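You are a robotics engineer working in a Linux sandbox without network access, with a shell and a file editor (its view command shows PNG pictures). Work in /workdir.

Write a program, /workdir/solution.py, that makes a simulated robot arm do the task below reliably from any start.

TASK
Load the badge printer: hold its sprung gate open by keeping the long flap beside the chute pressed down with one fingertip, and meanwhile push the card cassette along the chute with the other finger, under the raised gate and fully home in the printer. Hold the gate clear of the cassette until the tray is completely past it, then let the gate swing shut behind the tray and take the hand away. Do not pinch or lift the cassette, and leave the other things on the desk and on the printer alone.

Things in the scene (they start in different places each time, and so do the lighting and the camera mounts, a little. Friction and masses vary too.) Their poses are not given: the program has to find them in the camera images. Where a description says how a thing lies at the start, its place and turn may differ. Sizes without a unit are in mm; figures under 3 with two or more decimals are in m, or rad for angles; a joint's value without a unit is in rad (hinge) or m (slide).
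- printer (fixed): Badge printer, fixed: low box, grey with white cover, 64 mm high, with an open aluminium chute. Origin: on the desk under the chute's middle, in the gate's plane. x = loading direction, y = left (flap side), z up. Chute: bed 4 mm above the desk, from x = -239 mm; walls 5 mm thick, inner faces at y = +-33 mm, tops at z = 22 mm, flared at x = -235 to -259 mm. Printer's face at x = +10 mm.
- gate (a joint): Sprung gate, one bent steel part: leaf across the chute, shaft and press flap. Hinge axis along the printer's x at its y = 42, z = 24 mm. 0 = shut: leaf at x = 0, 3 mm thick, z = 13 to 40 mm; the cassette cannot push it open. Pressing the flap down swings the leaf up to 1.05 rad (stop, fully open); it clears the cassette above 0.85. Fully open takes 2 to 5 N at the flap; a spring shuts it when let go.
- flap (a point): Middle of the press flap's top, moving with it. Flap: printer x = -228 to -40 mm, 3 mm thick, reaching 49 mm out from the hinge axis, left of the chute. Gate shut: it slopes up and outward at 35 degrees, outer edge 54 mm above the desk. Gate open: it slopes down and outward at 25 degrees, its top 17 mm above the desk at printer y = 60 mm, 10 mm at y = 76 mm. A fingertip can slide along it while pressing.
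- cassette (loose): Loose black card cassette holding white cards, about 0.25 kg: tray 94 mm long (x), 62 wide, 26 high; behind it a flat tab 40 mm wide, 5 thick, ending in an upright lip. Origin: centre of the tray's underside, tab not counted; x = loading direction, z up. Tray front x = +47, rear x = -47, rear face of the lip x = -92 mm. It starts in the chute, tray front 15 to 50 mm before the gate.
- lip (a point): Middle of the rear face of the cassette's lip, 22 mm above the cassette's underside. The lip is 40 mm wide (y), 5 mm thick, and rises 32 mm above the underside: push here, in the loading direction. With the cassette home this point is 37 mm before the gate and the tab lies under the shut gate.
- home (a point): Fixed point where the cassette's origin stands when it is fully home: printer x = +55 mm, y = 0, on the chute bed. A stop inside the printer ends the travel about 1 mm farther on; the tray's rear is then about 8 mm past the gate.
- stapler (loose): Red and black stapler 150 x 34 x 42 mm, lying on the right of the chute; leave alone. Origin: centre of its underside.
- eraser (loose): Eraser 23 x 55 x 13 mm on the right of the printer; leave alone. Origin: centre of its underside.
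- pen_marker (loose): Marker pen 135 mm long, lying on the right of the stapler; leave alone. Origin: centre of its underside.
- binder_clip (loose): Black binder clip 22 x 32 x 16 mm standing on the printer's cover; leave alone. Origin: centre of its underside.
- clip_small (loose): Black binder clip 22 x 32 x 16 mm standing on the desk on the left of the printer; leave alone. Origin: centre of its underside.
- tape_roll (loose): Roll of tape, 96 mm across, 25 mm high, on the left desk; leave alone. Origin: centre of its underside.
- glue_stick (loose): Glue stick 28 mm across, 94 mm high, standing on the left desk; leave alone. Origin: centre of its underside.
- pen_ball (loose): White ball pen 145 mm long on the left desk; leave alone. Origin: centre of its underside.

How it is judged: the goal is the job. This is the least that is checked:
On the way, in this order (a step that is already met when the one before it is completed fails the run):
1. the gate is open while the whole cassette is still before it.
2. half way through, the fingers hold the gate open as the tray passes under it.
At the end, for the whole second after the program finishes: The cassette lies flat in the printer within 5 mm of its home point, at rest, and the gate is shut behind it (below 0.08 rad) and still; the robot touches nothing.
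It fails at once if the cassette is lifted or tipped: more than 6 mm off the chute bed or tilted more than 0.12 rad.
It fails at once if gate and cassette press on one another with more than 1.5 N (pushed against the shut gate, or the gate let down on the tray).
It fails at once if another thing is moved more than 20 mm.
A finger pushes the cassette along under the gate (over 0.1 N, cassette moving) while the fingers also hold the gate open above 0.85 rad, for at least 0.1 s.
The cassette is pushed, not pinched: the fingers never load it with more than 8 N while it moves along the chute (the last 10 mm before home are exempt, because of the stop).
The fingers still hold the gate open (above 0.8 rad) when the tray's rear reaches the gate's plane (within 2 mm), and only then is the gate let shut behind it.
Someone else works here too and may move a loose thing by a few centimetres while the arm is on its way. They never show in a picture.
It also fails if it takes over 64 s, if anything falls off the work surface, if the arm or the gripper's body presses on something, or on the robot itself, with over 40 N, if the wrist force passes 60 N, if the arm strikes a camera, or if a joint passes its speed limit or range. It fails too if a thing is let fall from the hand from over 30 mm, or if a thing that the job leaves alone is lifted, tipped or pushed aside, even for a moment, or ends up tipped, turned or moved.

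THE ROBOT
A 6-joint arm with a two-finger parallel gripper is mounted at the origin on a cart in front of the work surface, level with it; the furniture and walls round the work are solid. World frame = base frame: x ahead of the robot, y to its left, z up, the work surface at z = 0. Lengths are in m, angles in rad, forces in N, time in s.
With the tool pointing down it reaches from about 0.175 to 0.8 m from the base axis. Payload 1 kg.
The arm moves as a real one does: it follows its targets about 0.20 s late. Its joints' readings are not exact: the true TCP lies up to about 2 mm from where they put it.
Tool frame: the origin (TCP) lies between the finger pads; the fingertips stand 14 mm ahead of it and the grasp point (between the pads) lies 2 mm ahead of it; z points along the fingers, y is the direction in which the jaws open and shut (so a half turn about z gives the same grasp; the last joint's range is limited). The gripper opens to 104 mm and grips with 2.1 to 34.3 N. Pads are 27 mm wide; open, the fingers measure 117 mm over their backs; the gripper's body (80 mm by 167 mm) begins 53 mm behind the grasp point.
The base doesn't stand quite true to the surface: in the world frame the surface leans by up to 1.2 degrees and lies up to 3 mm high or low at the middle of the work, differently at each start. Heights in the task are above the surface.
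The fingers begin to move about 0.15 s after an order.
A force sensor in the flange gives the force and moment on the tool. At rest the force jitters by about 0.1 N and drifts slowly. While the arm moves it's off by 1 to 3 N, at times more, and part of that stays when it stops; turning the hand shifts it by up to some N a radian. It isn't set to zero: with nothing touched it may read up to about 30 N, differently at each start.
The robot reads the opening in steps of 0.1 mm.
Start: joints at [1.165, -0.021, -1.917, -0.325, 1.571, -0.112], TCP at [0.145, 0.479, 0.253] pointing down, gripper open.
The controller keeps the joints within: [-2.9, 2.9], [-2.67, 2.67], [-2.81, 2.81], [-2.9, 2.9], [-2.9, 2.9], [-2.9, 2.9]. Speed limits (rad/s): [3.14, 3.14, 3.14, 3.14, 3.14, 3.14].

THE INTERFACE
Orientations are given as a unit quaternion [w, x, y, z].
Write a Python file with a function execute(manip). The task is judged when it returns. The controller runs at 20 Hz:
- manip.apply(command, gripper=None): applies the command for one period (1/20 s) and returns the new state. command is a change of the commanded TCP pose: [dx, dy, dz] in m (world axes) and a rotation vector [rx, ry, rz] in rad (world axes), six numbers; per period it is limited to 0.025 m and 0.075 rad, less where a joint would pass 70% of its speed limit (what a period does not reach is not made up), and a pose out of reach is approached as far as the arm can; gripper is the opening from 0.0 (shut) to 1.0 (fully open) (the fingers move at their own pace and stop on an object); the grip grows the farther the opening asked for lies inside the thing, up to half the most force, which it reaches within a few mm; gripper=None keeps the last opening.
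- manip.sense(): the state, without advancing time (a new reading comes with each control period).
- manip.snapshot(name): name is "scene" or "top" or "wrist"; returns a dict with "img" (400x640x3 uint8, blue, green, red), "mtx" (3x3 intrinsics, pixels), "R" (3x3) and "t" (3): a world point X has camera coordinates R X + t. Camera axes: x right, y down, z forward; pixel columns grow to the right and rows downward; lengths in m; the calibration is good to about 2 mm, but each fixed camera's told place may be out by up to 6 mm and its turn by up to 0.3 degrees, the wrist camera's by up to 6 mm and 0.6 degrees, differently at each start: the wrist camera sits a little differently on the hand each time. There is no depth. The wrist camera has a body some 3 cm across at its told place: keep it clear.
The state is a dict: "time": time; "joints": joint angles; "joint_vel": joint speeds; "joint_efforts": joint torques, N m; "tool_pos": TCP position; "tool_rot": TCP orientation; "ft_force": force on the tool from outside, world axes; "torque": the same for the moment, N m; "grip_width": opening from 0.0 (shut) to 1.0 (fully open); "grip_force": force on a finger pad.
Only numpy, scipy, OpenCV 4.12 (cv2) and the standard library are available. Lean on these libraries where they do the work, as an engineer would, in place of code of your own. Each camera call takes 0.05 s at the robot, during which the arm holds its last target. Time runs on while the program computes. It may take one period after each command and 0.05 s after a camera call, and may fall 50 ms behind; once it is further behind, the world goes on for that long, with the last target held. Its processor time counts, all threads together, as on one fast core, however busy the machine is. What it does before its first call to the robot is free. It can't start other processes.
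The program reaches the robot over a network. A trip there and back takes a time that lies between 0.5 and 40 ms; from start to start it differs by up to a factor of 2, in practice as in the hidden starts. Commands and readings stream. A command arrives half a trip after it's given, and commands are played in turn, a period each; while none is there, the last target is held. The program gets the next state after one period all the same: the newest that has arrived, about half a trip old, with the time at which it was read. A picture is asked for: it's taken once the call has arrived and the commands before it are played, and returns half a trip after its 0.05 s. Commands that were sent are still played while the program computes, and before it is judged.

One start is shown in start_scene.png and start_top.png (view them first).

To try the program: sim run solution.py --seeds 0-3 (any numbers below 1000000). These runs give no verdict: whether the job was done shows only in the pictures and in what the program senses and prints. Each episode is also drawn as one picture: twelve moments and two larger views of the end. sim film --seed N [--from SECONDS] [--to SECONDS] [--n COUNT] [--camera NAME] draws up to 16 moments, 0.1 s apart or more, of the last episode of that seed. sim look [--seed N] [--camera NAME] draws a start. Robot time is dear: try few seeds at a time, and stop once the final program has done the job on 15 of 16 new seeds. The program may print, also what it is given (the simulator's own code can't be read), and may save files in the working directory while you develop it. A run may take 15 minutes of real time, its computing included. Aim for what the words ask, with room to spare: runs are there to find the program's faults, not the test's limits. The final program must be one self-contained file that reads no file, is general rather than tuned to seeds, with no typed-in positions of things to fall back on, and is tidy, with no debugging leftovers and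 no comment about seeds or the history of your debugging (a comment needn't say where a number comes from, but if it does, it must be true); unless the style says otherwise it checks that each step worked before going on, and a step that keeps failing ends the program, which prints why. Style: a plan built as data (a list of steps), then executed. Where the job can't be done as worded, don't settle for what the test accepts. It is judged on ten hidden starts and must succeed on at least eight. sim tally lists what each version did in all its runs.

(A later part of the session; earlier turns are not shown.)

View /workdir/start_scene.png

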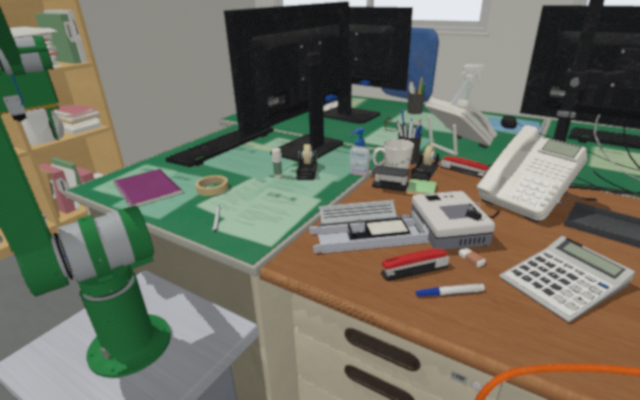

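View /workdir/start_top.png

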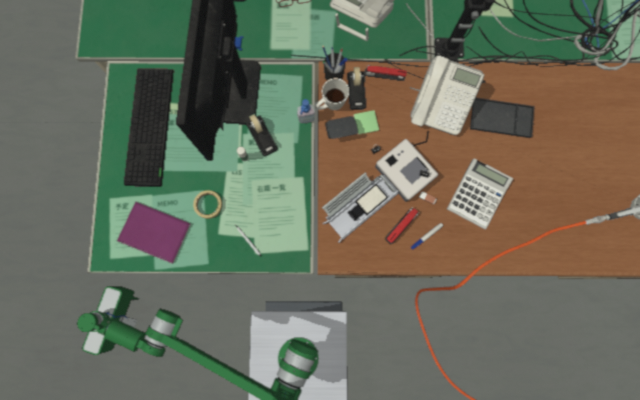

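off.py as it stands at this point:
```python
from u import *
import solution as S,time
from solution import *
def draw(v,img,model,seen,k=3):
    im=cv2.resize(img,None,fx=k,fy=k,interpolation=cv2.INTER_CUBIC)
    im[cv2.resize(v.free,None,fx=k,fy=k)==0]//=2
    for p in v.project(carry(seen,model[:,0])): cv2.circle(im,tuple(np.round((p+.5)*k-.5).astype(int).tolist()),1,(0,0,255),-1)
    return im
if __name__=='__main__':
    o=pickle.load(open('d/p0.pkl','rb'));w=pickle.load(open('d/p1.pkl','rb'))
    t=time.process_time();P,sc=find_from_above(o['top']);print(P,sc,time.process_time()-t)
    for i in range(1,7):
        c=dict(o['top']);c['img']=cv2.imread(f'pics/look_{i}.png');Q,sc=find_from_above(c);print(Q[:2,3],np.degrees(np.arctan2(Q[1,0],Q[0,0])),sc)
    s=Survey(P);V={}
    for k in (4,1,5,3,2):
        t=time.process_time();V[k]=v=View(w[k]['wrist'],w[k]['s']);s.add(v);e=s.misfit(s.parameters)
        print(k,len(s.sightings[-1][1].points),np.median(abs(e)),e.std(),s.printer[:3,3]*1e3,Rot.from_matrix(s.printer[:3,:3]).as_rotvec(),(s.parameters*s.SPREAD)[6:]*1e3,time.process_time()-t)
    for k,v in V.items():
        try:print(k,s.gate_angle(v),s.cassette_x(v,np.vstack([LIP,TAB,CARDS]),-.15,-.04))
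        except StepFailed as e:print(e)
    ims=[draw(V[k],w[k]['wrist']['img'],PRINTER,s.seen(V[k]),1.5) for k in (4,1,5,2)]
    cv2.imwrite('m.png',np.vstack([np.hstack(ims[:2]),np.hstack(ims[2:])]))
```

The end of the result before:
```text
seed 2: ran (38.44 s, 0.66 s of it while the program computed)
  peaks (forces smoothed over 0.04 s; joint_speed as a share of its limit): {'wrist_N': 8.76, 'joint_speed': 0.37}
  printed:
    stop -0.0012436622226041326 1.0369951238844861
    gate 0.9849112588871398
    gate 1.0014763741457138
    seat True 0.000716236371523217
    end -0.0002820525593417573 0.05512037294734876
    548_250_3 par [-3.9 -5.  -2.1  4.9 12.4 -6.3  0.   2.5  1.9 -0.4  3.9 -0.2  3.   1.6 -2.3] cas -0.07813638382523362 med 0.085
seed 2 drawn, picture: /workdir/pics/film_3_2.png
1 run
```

View /workdir/pics/film_3_2.png

```bash
cd /workdir; cat > lg.py <<'E'
from off import *
import sys
d=pickle.load(open(sys.argv[1],'rb'));P=d['P'];Pi=np.linalg.inv(P)
mk={i:n for n,i,_ in d['marks']};on=False
for i,(c,s) in enumerate(d['log']):
    if i in mk: print('##',mk[i],round(s['time'],2)); on=on or 'press' in mk[i]
    if on and i%2==0 and len(sys.argv)<3: print('%.2f'%s['time'],np.round(carry(Pi@tool_pose(s),np.array([0,0,.014]))*1e3,2),np.round(P[:3,:3].T@c[:3]*1e3,2),np.round(P[:3,:3].T@(s['ft_force']-d['free']),1),round(s['grip_width']*104,1),round(s['grip_force'],1))
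ims=[c['img'] for n,c,_ in d['shots'] if n=='wrist']
while len(ims)%3: ims.append(ims[0]*0)
cv2.imwrite('m.png',np.vstack([np.hstack(ims[i:i+3]) for i in range(0,len(ims),3)]))
E
python3 lg.py d/r_548_250_3.pkl
```

View /workdir/m.png

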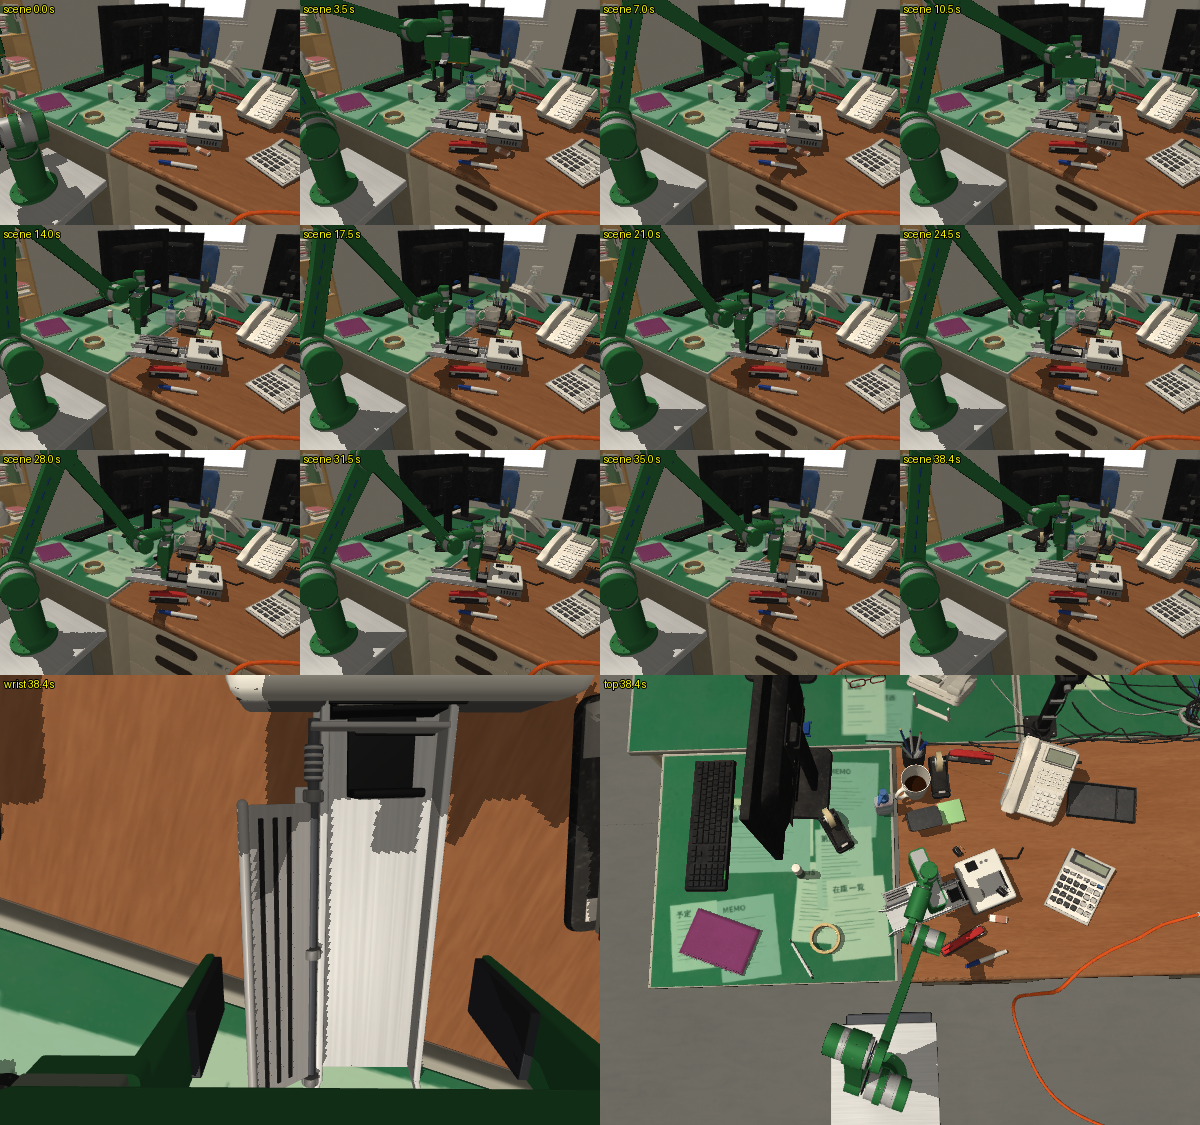

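```text
## come over the chute 0.86
## survey from the right 3.76
## survey the front 5.66
## survey from the left 8.15
## survey aslant 10.57
## survey the rear 13.03
## hover behind the lip 14.66
## press the gate open 16.22
16.22 [-191.18   36.69   69.54] [-0.   -0.   -0.31] [ 0.1 -0.1  0.1] 66.7 0.0
16.32 [-191.16   36.72   69.49] [ 0.    0.   -0.93] [ 0. -0. -0.] 66.7 0.0
16.42 [-191.04   36.89   69.04] [-0.   -0.   -1.25] [ 0.3  0.2 -0.1] 66.7 0.0
16.52 [-190.79   37.24   67.88] [ 0.    0.   -1.25] [ 1.   0.3 -0.3] 66.7 0.0
16.62 [-190.5    37.63   66.18] [ 0.    0.   -1.25] [-0.  -0.3 -0.8] 66.7 0.0
16.72 [-190.63   37.37   63.55] [ 0.    0.   -1.25] [ 1.5 -0.1 -0.8] 66.7 0.0
16.82 [-190.79   37.07   60.8 ] [ 0.    0.   -1.25] [ 1.5 -0.8 -0.6] 66.7 0.0
16.92 [-190.88   36.87   58.14] [-0.   -0.   -1.25] [ 2.  -0.   0.4] 66.7 0.0
17.02 [-190.92   36.75   55.56] [ 0.    0.   -1.25] [ 1.3  1.  -1.2] 66.7 0.0
17.12 [-190.93   36.68   53.02] [ 0.    0.   -1.25] [ 0.2  0.6 -0.9] 66.7 0.0
17.22 [-190.92   36.63   50.5 ] [ 0.    0.   -1.25] [ 0.5  0.  -1. ] 66.7 0.0
17.32 [-190.83   37.02   48.41] [ 0.    0.   -1.25] [0.4 0.1 1.1] 66.7 0.7
17.42 [-190.97   37.94   46.62] [-0.   -0.   -1.25] [0.8 0.7 1. ] 66.7 0.8
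17.52 [-190.91   37.92   44.15] [ 0.    0.   -1.25] [1.3 1.2 1.3] 66.7 0.8
17.62 [-190.95   37.65   41.42] [ 0.    0.   -1.25] [1.8 1.4 2.2] 66.7 0.9
17.72 [-191.05   37.49   38.72] [ 0.    0.   -1.25] [1.4 1.3 1.7] 66.7 1.0
17.82 [-191.08   37.38   36.11] [ 0.    0.   -1.25] [1.2 1.7 2. ] 66.7 1.0
17.92 [-191.12   37.32   33.54] [-0.   -0.   -1.25] [1.7 1.5 2. ] 66.7 1.1
18.02 [-191.15   37.27   30.98] [ 0.    0.   -1.25] [2.1 1.7 2.5] 66.7 1.1
18.12 [-191.18   37.22   28.42] [ 0.    0.   -1.25] [0.9 2.9 2.2] 66.7 1.2
18.22 [-191.2    37.14   25.86] [ 0.    0.   -1.25] [1.2 3.3 2.7] 66.7 1.2
18.32 [-191.21   37.04   23.29] [ 0.    0.   -0.62] [0.9 3.6 2.1] 66.7 1.3
18.42 [-191.22   36.87   20.94] [0. 0. 0.] [1.  2.4 1.6] 66.7 1.3
18.52 [-191.22   36.68   19.37] [0. 0. 0.] [0.6 3.1 0.8] 66.7 1.2
18.62 [-191.23   36.57   18.68] [0. 0. 0.] [1.1 2.4 0.9] 66.7 1.2
18.72 [-191.22   36.54   18.45] [0. 0. 0.] [1.3 2.8 0.9] 66.7 1.1
18.82 [-191.22   36.53   18.38] [0. 0. 0.] [1.2 2.8 1. ] 66.7 1.1
18.92 [-191.22   36.53   18.36] [ 0.    0.   -0.15] [1.  2.4 1.2] 66.7 1.1
19.02 [-191.22   36.53   18.33] [ 0.    0.   -0.15] [0.9 2.4 0.8] 66.7 1.1
19.12 [-191.21   36.51   18.16] [-0.   -0.   -0.15] [0.9 2.1 1.2] 66.7 1.1
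19.22 [-191.21   36.47   17.89] [ 0.    0.   -0.15] [0.8 2.  0.9] 66.7 1.2
19.32 [-191.22   36.42   17.58] [ 0.    0.   -0.15] [0.7 2.1 1.6] 66.7 1.2
19.42 [-191.21   36.36   17.26] [ 0.    0.   -0.15] [0.8 1.5 1.1] 66.7 1.2
19.52 [-191.21   36.31   16.93] [ 0.    0.   -0.15] [0.7 1.4 1.4] 66.7 1.2
19.62 [-191.21   36.25   16.59] [ 0.    0.   -0.15] [0.5 0.1 1.6] 66.7 1.2
19.72 [-191.21   36.19   16.26] [ 0.    0.   -0.15] [1.  0.1 1.9] 66.7 1.2
19.82 [-191.17   36.14   15.95] [ 0.    0.   -0.15] [ 0.8 -0.3  1.8] 66.7 1.2
19.92 [-191.05   36.13   15.7 ] [ 0.    0.   -0.15] [ 0.3 -0.5  1.7] 66.7 1.2
20.02 [-191.08   36.08   15.35] [-0.   -0.   -0.15] [ 0.2 -0.8  1.6] 66.7 1.2
20.12 [-191.09   36.17   15.11] [ 0.    0.   -0.15] [ 0.3 -0.8  1.8] 66.7 1.2
20.22 [-191.08   36.24   14.86] [ 0.    0.   -0.15] [ 0.2 -1.2  1.6] 66.7 1.2
20.32 [-191.07   36.29   14.61] [ 0.    0.   -0.15] [ 0.2 -1.   1.8] 66.7 1.2
20.42 [-191.07   36.33   14.34] [ 0.    0.   -0.15] [ 0.5 -1.3  1.5] 66.7 1.2
20.52 [-191.06   36.38   14.09] [ 0.    0.   -0.15] [ 0.9 -1.3  1.5] 66.7 1.2
20.62 [-191.06   36.4    13.8 ] [ 0.    0.   -0.15] [ 0.6 -0.9  1.4] 66.7 1.2
20.72 [-191.05   36.43   13.52] [ 0.    0.   -0.15] [ 0.7 -0.8  1.5] 66.7 1.2
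20.82 [-191.04   36.45   13.24] [ 0.    0.   -0.15] [ 0.5 -1.2  1.8] 66.7 1.2
20.92 [-191.03   36.47   12.95] [-0.   -0.   -0.15] [ 0.8 -1.   1.8] 66.7 1.2
21.02 [-191.02   36.49   12.67] [ 0.    0.   -0.15] [ 0.4 -0.6  2. ] 66.7 1.2
21.12 [-191.01   36.51   12.39] [ 0.    0.   -0.15] [ 0.3 -0.9  2. ] 66.7 1.2
21.22 [-191.     36.52   12.1 ] [ 0.    0.   -0.15] [-0.1 -0.9  2. ] 66.7 1.2
21.32 [-190.99   36.54   11.82] [ 0.    0.   -0.15] [ 0.3 -0.9  2. ] 66.7 1.2
21.42 [-190.97   36.57   11.57] [ 0.    0.   -0.15] [ 0.1 -0.8  2.4] 66.7 1.4
21.52 [-190.95   36.72   11.44] [ 0.    0.   -0.15] [ 0.5 -1.2  2.9] 66.7 1.5
21.62 [-190.92   36.84   11.32] [ 0.    0.   -0.15] [ 0.1 -1.5  4.1] 66.7 1.9
21.72 [-190.9    36.97   11.2 ] [0. 0. 0.] [ 0.4 -2.   5.4] 66.7 2.2
21.82 [-190.87   37.09   11.11] [0. 0. 0.] [ 0.1 -1.7  5.3] 66.7 2.4
21.92 [-190.86   37.15   11.06] [0. 0. 0.] [ 0.6 -1.8  5.5] 66.7 2.4
22.02 [-190.86   37.18   11.04] [0. 0. 0.] [ 0.9 -2.2  5.4] 66.7 2.4
22.12 [-190.86   37.18   11.02] [0. 0. 0.] [ 0.5 -2.1  5.6] 66.7 2.5
22.28 [-190.86   37.18   11.02] [-0.   -0.    0.14] [ 0.2 -2.3  5.9] 66.7 2.5
22.38 [-190.87   37.19   11.02] [0.   0.   0.43] [ 0.5 -1.8  5.9] 66.7 2.5
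22.48 [-190.87   37.18   11.02] [-0.   -0.    0.43] [ 0.5 -2.1  5.5] 66.7 2.5
22.58 [-190.89   37.14   11.06] [0.   0.   0.28] [ 1.3 -1.3  5. ] 66.7 2.4
22.68 [-191.02   37.04   11.22] [0. 0. 0.] [1.4 0.8 2.4] 66.7 1.6
22.78 [-191.12   37.05   11.61] [0. 0. 0.] [2.6 1.7 1. ] 66.7 1.1
22.88 [-191.12   37.17   12.18] [0. 0. 0.] [2.8 2.8 0.5] 66.7 1.2
22.98 [-191.15   37.22   12.57] [0. 0. 0.] [2.3 2.8 0.6] 66.7 1.2
23.08 [-191.16   37.25   12.83] [0. 0. 0.] [2.5 2.8 0.6] 66.7 1.2
## push the tray under the gate 23.25
23.25 [-191.16   37.28   13.04] [ 0.31 -0.    0.  ] [2.5 2.8 1.1] 66.7 1.2
23.35 [-191.15   37.27   13.06] [ 0.93 -0.    0.  ] [2.5 2.8 1.1] 66.7 1.2
23.45 [-191.19   37.15   12.97] [ 1.24  0.   -0.  ] [2.7 2.4 1.2] 66.7 1.2
23.55 [-191.04   37.18   12.97] [ 1.24 -0.   -0.  ] [0.7 1.7 1.3] 66.7 1.2
23.65 [-190.25   36.94   12.41] [ 1.24  0.   -0.  ] [-2.   1.8  1.2] 66.7 1.2
23.75 [-187.24   36.78   12.33] [ 1.24  0.   -0.  ] [-1.9  1.6  1.6] 66.7 1.2
23.85 [-184.07   36.82   12.42] [ 1.24 -0.   -0.  ] [-2.6  0.5  3.5] 66.7 2.1
23.95 [-181.18   36.86   12.45] [ 1.24  0.   -0.  ] [-3.   1.3  1.8] 66.7 1.6
24.05 [-178.18   36.73   12.43] [ 1.24  0.   -0.  ] [-2.6  1.3  1.1] 66.7 1.6
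24.15 [-175.32   36.61   12.42] [ 1.24  0.   -0.  ] [-2.6  1.9  0.8] 66.7 1.6
24.25 [-172.59   36.52   12.42] [ 1.24  0.   -0.  ] [-2.4  1.7  0.5] 66.7 1.6
24.35 [-169.96   36.46   12.42] [ 1.24 -0.   -0.  ] [-1.9  0.6  0.7] 66.7 1.5
24.45 [-167.35   36.47   12.48] [ 1.24  0.   -0.  ] [-2.3  1.2  0.4] 66.7 1.5
24.55 [-164.8    36.52   12.57] [1.24 0.   0.  ] [-2.1  1.5  0.9] 66.7 1.5
24.65 [-162.3    36.57   12.62] [ 1.24 -0.   -0.  ] [-1.6  1.2  0.6] 66.7 1.5
24.75 [-159.8    36.61   12.66] [ 1.24  0.   -0.  ] [-2.6  0.4  0. ] 66.7 1.5
24.85 [-157.32   36.64   12.69] [ 1.24  0.   -0.  ] [-2.5  0.8  0.5] 66.7 1.5
24.95 [-154.84   36.66   12.7 ] [1.24 0.   0.  ] [-2.6  1.9  0.4] 66.7 1.5
25.05 [-152.36   36.66   12.7 ] [ 1.24  0.   -0.  ] [-2.6  0.8 -0.7] 66.7 1.5
25.15 [-149.87   36.67   12.72] [ 1.24 -0.    0.  ] [-2.9  1.7 -0.7] 66.7 1.5
25.25 [-147.4    36.67   12.71] [ 1.24  0.   -0.  ] [-2.4  1.2 -0.9] 66.7 1.5
25.35 [-144.92   36.68   12.71] [1.24 0.   0.  ] [-2.4  0.3 -0.8] 66.7 1.5
25.45 [-142.42   36.68   12.72] [ 1.24  0.   -0.  ] [-2.8  0.4 -0.4] 66.7 1.5
25.55 [-139.94   36.68   12.73] [1.24 0.   0.  ] [-2.4  0.5  0.9] 66.7 1.5
25.65 [-137.47   36.68   12.72] [ 1.24  0.   -0.  ] [-2.6  1.   0.8] 66.7 1.5
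25.75 [-134.99   36.68   12.72] [1.24 0.   0.  ] [-2.2  1.   0.7] 66.7 1.5
25.85 [-132.5    36.68   12.72] [ 1.24  0.   -0.  ] [-2.4  1.2  0.4] 66.7 1.5
25.95 [-130.02   36.68   12.73] [ 0.62  0.   -0.  ] [-2.4  1.4  0.3] 66.7 1.5
26.05 [-127.77   36.67   12.75] [0. 0. 0.] [-2.6  1.7  0.7] 66.7 1.5
26.15 [-126.34   36.67   12.77] [0. 0. 0.] [-2.   1.3  0.1] 66.7 1.5
26.25 [-125.75   36.67   12.76] [0. 0. 0.] [-1.9  0.7  0.6] 66.7 1.5
26.35 [-125.55   36.68   12.76] [0. 0. 0.] [-1.9  0.8  0.4] 66.7 1.5
## push the tray through 26.52
26.52 [-125.46   36.68   12.76] [ 0.31 -0.   -0.  ] [-2.   0.7  0.1] 66.7 1.5
26.62 [-125.43   36.68   12.74] [0.93 0.   0.  ] [-2.1  0.4  0.5] 66.7 1.6
26.72 [-124.79   36.71   12.76] [ 1.24 -0.    0.  ] [-1.8  0.3  0.4] 66.7 1.6
26.82 [-123.29   36.74   12.76] [ 1.24 -0.    0.  ] [-2.3  0.3  1.4] 66.7 1.6
26.92 [-121.16   36.73   12.75] [ 1.24  0.   -0.  ] [-2.6  0.4  0.8] 66.7 1.5
27.02 [-118.79   36.72   12.76] [ 1.24 -0.    0.  ] [-2.6  0.7 -0.3] 66.7 1.5
27.12 [-116.35   36.71   12.76] [ 1.24  0.   -0.  ] [-2.8  0.5 -0. ] 66.7 1.5
27.22 [-113.9    36.7    12.75] [ 1.24 -0.    0.  ] [-2.8  1.6 -0.2] 66.7 1.6
27.32 [-111.43   36.7    12.75] [1.24 0.   0.  ] [-2.9  1.   0.6] 66.7 1.6
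27.42 [-108.97   36.7    12.75] [ 1.24 -0.    0.  ] [-2.8  0.2  0.7] 66.7 1.6
27.52 [-106.51   36.7    12.75] [ 1.24 -0.    0.  ] [-2.7  1.3  0.7] 66.7 1.6
27.62 [-104.04   36.71   12.75] [ 1.24 -0.   -0.  ] [-2.4  0.5  0.4] 66.7 1.6
27.72 [-101.57   36.71   12.75] [ 1.24 -0.    0.  ] [-3.3  1.6  1.3] 66.7 1.6
27.82 [-99.1   36.71  12.75] [ 1.24 -0.   -0.  ] [-2.4  1.2  0.6] 66.7 1.6
27.92 [-96.63  36.7   12.74] [ 1.24 -0.    0.  ] [-2.7  0.7  0.5] 66.7 1.6
28.02 [-94.15  36.69  12.74] [1.24 0.   0.  ] [-2.8  1.8  0.4] 66.7 1.6
28.12 [-91.68  36.7   12.74] [ 1.24 -0.    0.  ] [-2.7  1.3  0.6] 66.7 1.6
28.22 [-89.2   36.69  12.74] [1.24 0.   0.  ] [-2.1  0.9  1.1] 66.7 1.6
28.32 [-86.73  36.69  12.74] [ 1.24 -0.    0.  ] [-2.3  0.8  0.8] 66.7 1.6
28.42 [-84.25  36.69  12.74] [1.24 0.   0.  ] [-2.5  1.   1.1] 66.7 1.6
28.52 [-81.78  36.69  12.74] [ 1.24 -0.   -0.  ] [-2.1  1.8  0.6] 66.7 1.6
28.62 [-79.31  36.69  12.73] [ 1.24 -0.    0.  ] [-2.3  1.7  0.5] 66.7 1.6
28.72 [-76.84  36.69  12.73] [ 1.24 -0.   -0.  ] [-1.2  2.1  0.7] 66.7 1.6
28.82 [-74.37  36.68  12.73] [ 1.24 -0.    0.  ] [-2.5  2.   1.6] 66.7 1.6
28.92 [-71.89  36.68  12.73] [ 1.24 -0.    0.  ] [-3.2  1.2  0.7] 66.7 1.6
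29.02 [-69.42  36.68  12.74] [ 1.24 -0.    0.  ] [-2.8  0.9  0.2] 66.7 1.6
29.12 [-66.95  36.68  12.73] [1.24 0.   0.  ] [-2.   1.3  0.5] 66.7 1.6
29.22 [-64.47  36.68  12.73] [ 1.24 -0.   -0.  ] [-1.5  0.7  1.3] 66.7 1.6
29.32 [-62.    36.68  12.73] [0.62 0.   0.  ] [-2.5  0.8  0.1] 66.7 1.6
29.42 [-59.79  36.67  12.73] [0. 0. 0.] [-2.5  0.8  0.9] 66.7 1.6
29.52 [-58.36  36.66  12.74] [0. 0. 0.] [-2.6  0.6  1.1] 66.7 1.6
29.62 [-57.77  36.65  12.73] [0. 0. 0.] [-2.6  0.9  0.9] 66.7 1.6
29.72 [-57.57  36.66  12.73] [0. 0. 0.] [-3.   0.4  1.1] 66.7 1.6
## seat the cassette 29.82
29.82 [-57.5   36.66  12.73] [ 0.19 -0.    0.  ] [-2.9  0.5  1.4] 66.7 1.6
29.92 [-57.43  36.66  12.73] [ 0.19  0.   -0.  ] [-2.6  0.3  0.7] 66.7 1.6
30.02 [-57.22  36.67  12.73] [ 0.19 -0.    0.  ] [-2.6 -0.2  1.3] 66.7 1.6
30.12 [-56.9   36.68  12.73] [ 0.19 -0.    0.  ] [-2.5  0.5  1. ] 66.7 1.6
30.22 [-56.54  36.69  12.73] [ 0.19  0.   -0.  ] [-3.   0.7  0.9] 66.7 1.6
30.32 [-56.17  36.69  12.73] [ 0.19 -0.    0.  ] [-2.7  0.9  0.9] 66.7 1.6
30.42 [-55.8   36.69  12.73] [ 0.19 -0.    0.  ] [-2.8  0.9  1. ] 66.7 1.6
30.52 [-55.43  36.69  12.73] [ 0.19 -0.    0.  ] [-2.8  0.7  1. ] 66.7 1.6
30.62 [-55.05  36.69  12.73] [ 0.15  0.   -0.  ] [-2.8  0.4  0.7] 66.7 1.6
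30.72 [-54.68  36.69  12.74] [0.15 0.   0.  ] [-2.5  0.4  0.7] 66.7 1.6
30.82 [-54.35  36.69  12.74] [ 0.15  0.   -0.  ] [-2.4  1.   0.9] 66.7 1.6
30.92 [-54.04  36.69  12.73] [ 0.15  0.   -0.  ] [-2.2  0.9  0.6] 66.7 1.6
31.02 [-53.73  36.68  12.73] [ 0.15  0.   -0.  ] [-2.1  1.   0.8] 66.7 1.6
31.12 [-53.43  36.68  12.73] [ 0.15 -0.    0.  ] [-2.1  1.2  0.8] 66.7 1.6
31.22 [-53.13  36.68  12.73] [ 0.15  0.   -0.  ] [-2.4  0.7  0.6] 66.7 1.6
31.32 [-52.82  36.68  12.73] [ 0.15  0.   -0.  ] [-2.   1.   0.7] 66.7 1.6
31.42 [-52.53  36.68  12.73] [ 0.15  0.   -0.  ] [-2.7  1.   0.8] 66.7 1.6
31.52 [-52.23  36.69  12.74] [0.15 0.   0.  ] [-2.3  1.5  0.4] 66.7 1.6
31.62 [-51.93  36.68  12.73] [ 0.15  0.   -0.  ] [-2.7  1.2  0.5] 66.7 1.6
31.72 [-51.63  36.68  12.73] [ 0.15  0.   -0.  ] [-2.8  1.4  0.5] 66.7 1.6
31.82 [-51.33  36.69  12.74] [ 0.15  0.   -0.  ] [-2.6  1.7  0.6] 66.7 1.6
31.92 [-51.03  36.69  12.74] [0.15 0.   0.  ] [-3.   1.4  0.4] 66.7 1.6
32.02 [-50.73  36.69  12.74] [ 0.15  0.   -0.  ] [-3.3  0.8  0.6] 66.7 1.6
32.12 [-50.43  36.69  12.73] [ 0.15  0.   -0.  ] [-3.1  0.8  0. ] 66.7 1.6
32.22 [-50.13  36.68  12.73] [ 0.15  0.   -0.  ] [-3.1  1.2  0.4] 66.7 1.6
32.32 [-50.05  36.7   12.71] [0.15 0.   0.  ] [-4.5  0.6  1.4] 66.7 2.1
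32.42 [-49.87  36.78  12.71] [ 0.15  0.   -0.  ] [-4.5  0.2  1.8] 66.7 2.4
32.52 [-49.83  36.82  12.7 ] [0. 0. 0.] [-5.7 -0.6  2.9] 66.7 3.2
32.62 [-49.79  36.87  12.69] [0. 0. 0.] [-6.2 -1.2  3.6] 66.7 3.7
32.72 [-49.78  36.9   12.69] [0. 0. 0.] [-6.6 -1.3  3.6] 66.7 3.8
## let the gate shut 32.82
32.82 [-49.78  36.9   12.69] [-0.15  0.   -0.  ] [-6.4 -1.5  3.7] 66.7 3.9
32.92 [-49.78  36.9   12.69] [-0.45  0.    0.  ] [-6.8 -1.7  3.9] 66.7 3.9
33.02 [-49.78  36.9   12.69] [-0.45  0.   -0.  ] [-6.8 -1.6  3.9] 66.7 3.9
33.12 [-49.78  36.91  12.69] [-0.45 -0.    0.  ] [-6.7 -1.5  3.6] 66.7 3.7
33.22 [-49.78  36.91  12.69] [-0.45  0.   -0.  ] [-5.7 -1.   3.2] 66.7 3.2
33.32 [-49.79  36.9   12.7 ] [-0.45  0.    0.  ] [-3.9  0.1  2.1] 66.7 2.4
33.42 [-49.87  36.78  12.82] [-0.15  0.   -0.  ] [ 0.5  2.8 -0.9] 66.7 1.6
33.52 [-50.01  36.53  13.44] [0.   0.   0.62] [1.4 2.3 0.2] 66.7 1.2
33.62 [-50.39  36.26  14.02] [ 0.   -0.    1.24] [2.1 1.9 0.6] 66.7 1.2
33.72 [-51.1   35.99  14.87] [-0.   -0.    1.24] [3.1 1.3 0.7] 66.7 1.1
33.82 [-51.88  35.83  16.33] [ 0.   -0.    1.24] [ 2.5  1.8 -0. ] 66.7 1.0
33.92 [-52.48  35.82  18.31] [-0.   -0.    1.24] [ 3.   0.7 -0.4] 66.7 0.9
34.02 [-52.89  35.84  20.52] [0.   0.   1.24] [ 3.2  1.4 -0.2] 66.7 0.9
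34.12 [-53.18  35.79  22.81] [-0.   -0.    1.24] [2.4 1.7 0.1] 66.7 0.8
34.22 [-53.37  35.65  25.1 ] [-0.   -0.    1.24] [ 2.1  1.7 -0.5] 66.7 0.8
34.32 [-53.48  35.41  27.38] [0.   0.   1.24] [2.5 2.1 0.2] 66.7 0.8
34.42 [-53.49  35.09  29.66] [-0.   -0.    1.24] [ 1.2  0.8 -0.2] 66.7 0.7
34.52 [-53.47  34.69  31.9 ] [0.   0.   1.24] [ 2.   0.3 -0.6] 66.7 0.7
34.62 [-53.66  34.44  34.  ] [-0.   -0.    1.24] [ 1.2 -1.6 -1.2] 66.7 0.7
34.72 [-54.06  34.93  36.49] [-0.   -0.    1.24] [ 1.8 -1.8 -1.7] 66.7 0.6
34.82 [-54.21  35.56  39.31] [0.   0.   1.24] [ 1.5 -1.6 -1.1] 66.7 0.5
34.92 [-54.21  36.02  42.13] [-0.   -0.    1.24] [ 1.2 -1.8 -1.6] 66.7 0.5
35.02 [-54.15  36.3   44.88] [0.   0.   1.24] [ 0.8 -2.1 -1.8] 66.7 0.5
35.12 [-54.07  36.48  47.57] [-0.   -0.    1.24] [ 0.9 -1.6 -1.8] 66.7 0.5
35.22 [-54.3   37.09  50.29] [-0.   -0.    1.24] [ 1.9  0.5 -1.4] 66.7 0.5
35.32 [-54.84  37.82  53.  ] [0.   0.   1.24] [ 1.4  0.9 -1.5] 66.7 0.0
35.42 [-56.61  39.4   55.61] [-0.   -0.    1.24] [ 0.5 -0.9 -1.5] 66.7 0.0
35.52 [-55.62  38.4   58.03] [ 0.   -0.    1.24] [ 0.7 -0.1 -1.4] 66.7 0.0
35.62 [-55.09  37.89  60.48] [-0.   -0.    1.24] [ 0.9  0.9 -2.3] 66.7 0.0
35.72 [-54.55  37.4   62.94] [ 0.   -0.    1.24] [ 1.3  0.8 -2.2] 66.7 0.0
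35.82 [-54.14  37.05  65.41] [0.   0.   0.62] [ 1.   0.9 -0.9] 66.7 0.0
## take the hand away 35.92
35.92 [-53.86  36.88  67.67] [-1.12 -0.13  0.8 ] [ 1.   0.8 -1.9] 66.7 0.0
36.02 [-53.93  36.71  69.3 ] [-3.37 -0.4   2.4 ] [ 0.6  0.7 -1.7] 66.7 0.0
36.12 [-54.59  36.53  72.58] [-5.62 -0.67  4.  ] [ 0.3  0.1 -1.7] 80.4 0.0
36.22 [-59.01  34.43  76.64] [-5.62 -0.67  4.  ] [ 1.7  0.9 -2.1] 100.2 0.0
36.32 [-68.62  33.69  82.84] [-5.62 -0.67  4.  ] [ 0.3  0.4 -0.8] 103.6 0.0
36.42 [-80.56  33.62  90.24] [-4.5  -0.53  3.2 ] [ 2.  -0.5 -2.4] 103.9 0.0
36.52 [-92.74  33.64  97.97] [-2.25 -0.27  1.6 ] [ 1.5  0.3 -1.9] 104.0 0.0
## check the result 36.62
36.62 [-101.84   32.76  104.34] [0. 0. 0.] [ 1.2 -0.4 -1.4] 104.0 0.0
36.72 [-107.02   31.61  108.  ] [0. 0. 0.] [ 1.4  1.  -1. ] 104.0 0.0
36.82 [-109.1    30.78  109.32] [0. 0. 0.] [ 1.3  1.  -1.4] 104.0 0.0
36.92 [-109.35   29.98  109.68] [0. 0. 0.] [ 1.5  0.6 -1.4] 104.0 0.0
37.02 [-109.48   29.74  109.79] [0. 0. 0.] [ 1.5  0.7 -1.1] 104.0 0.0
```

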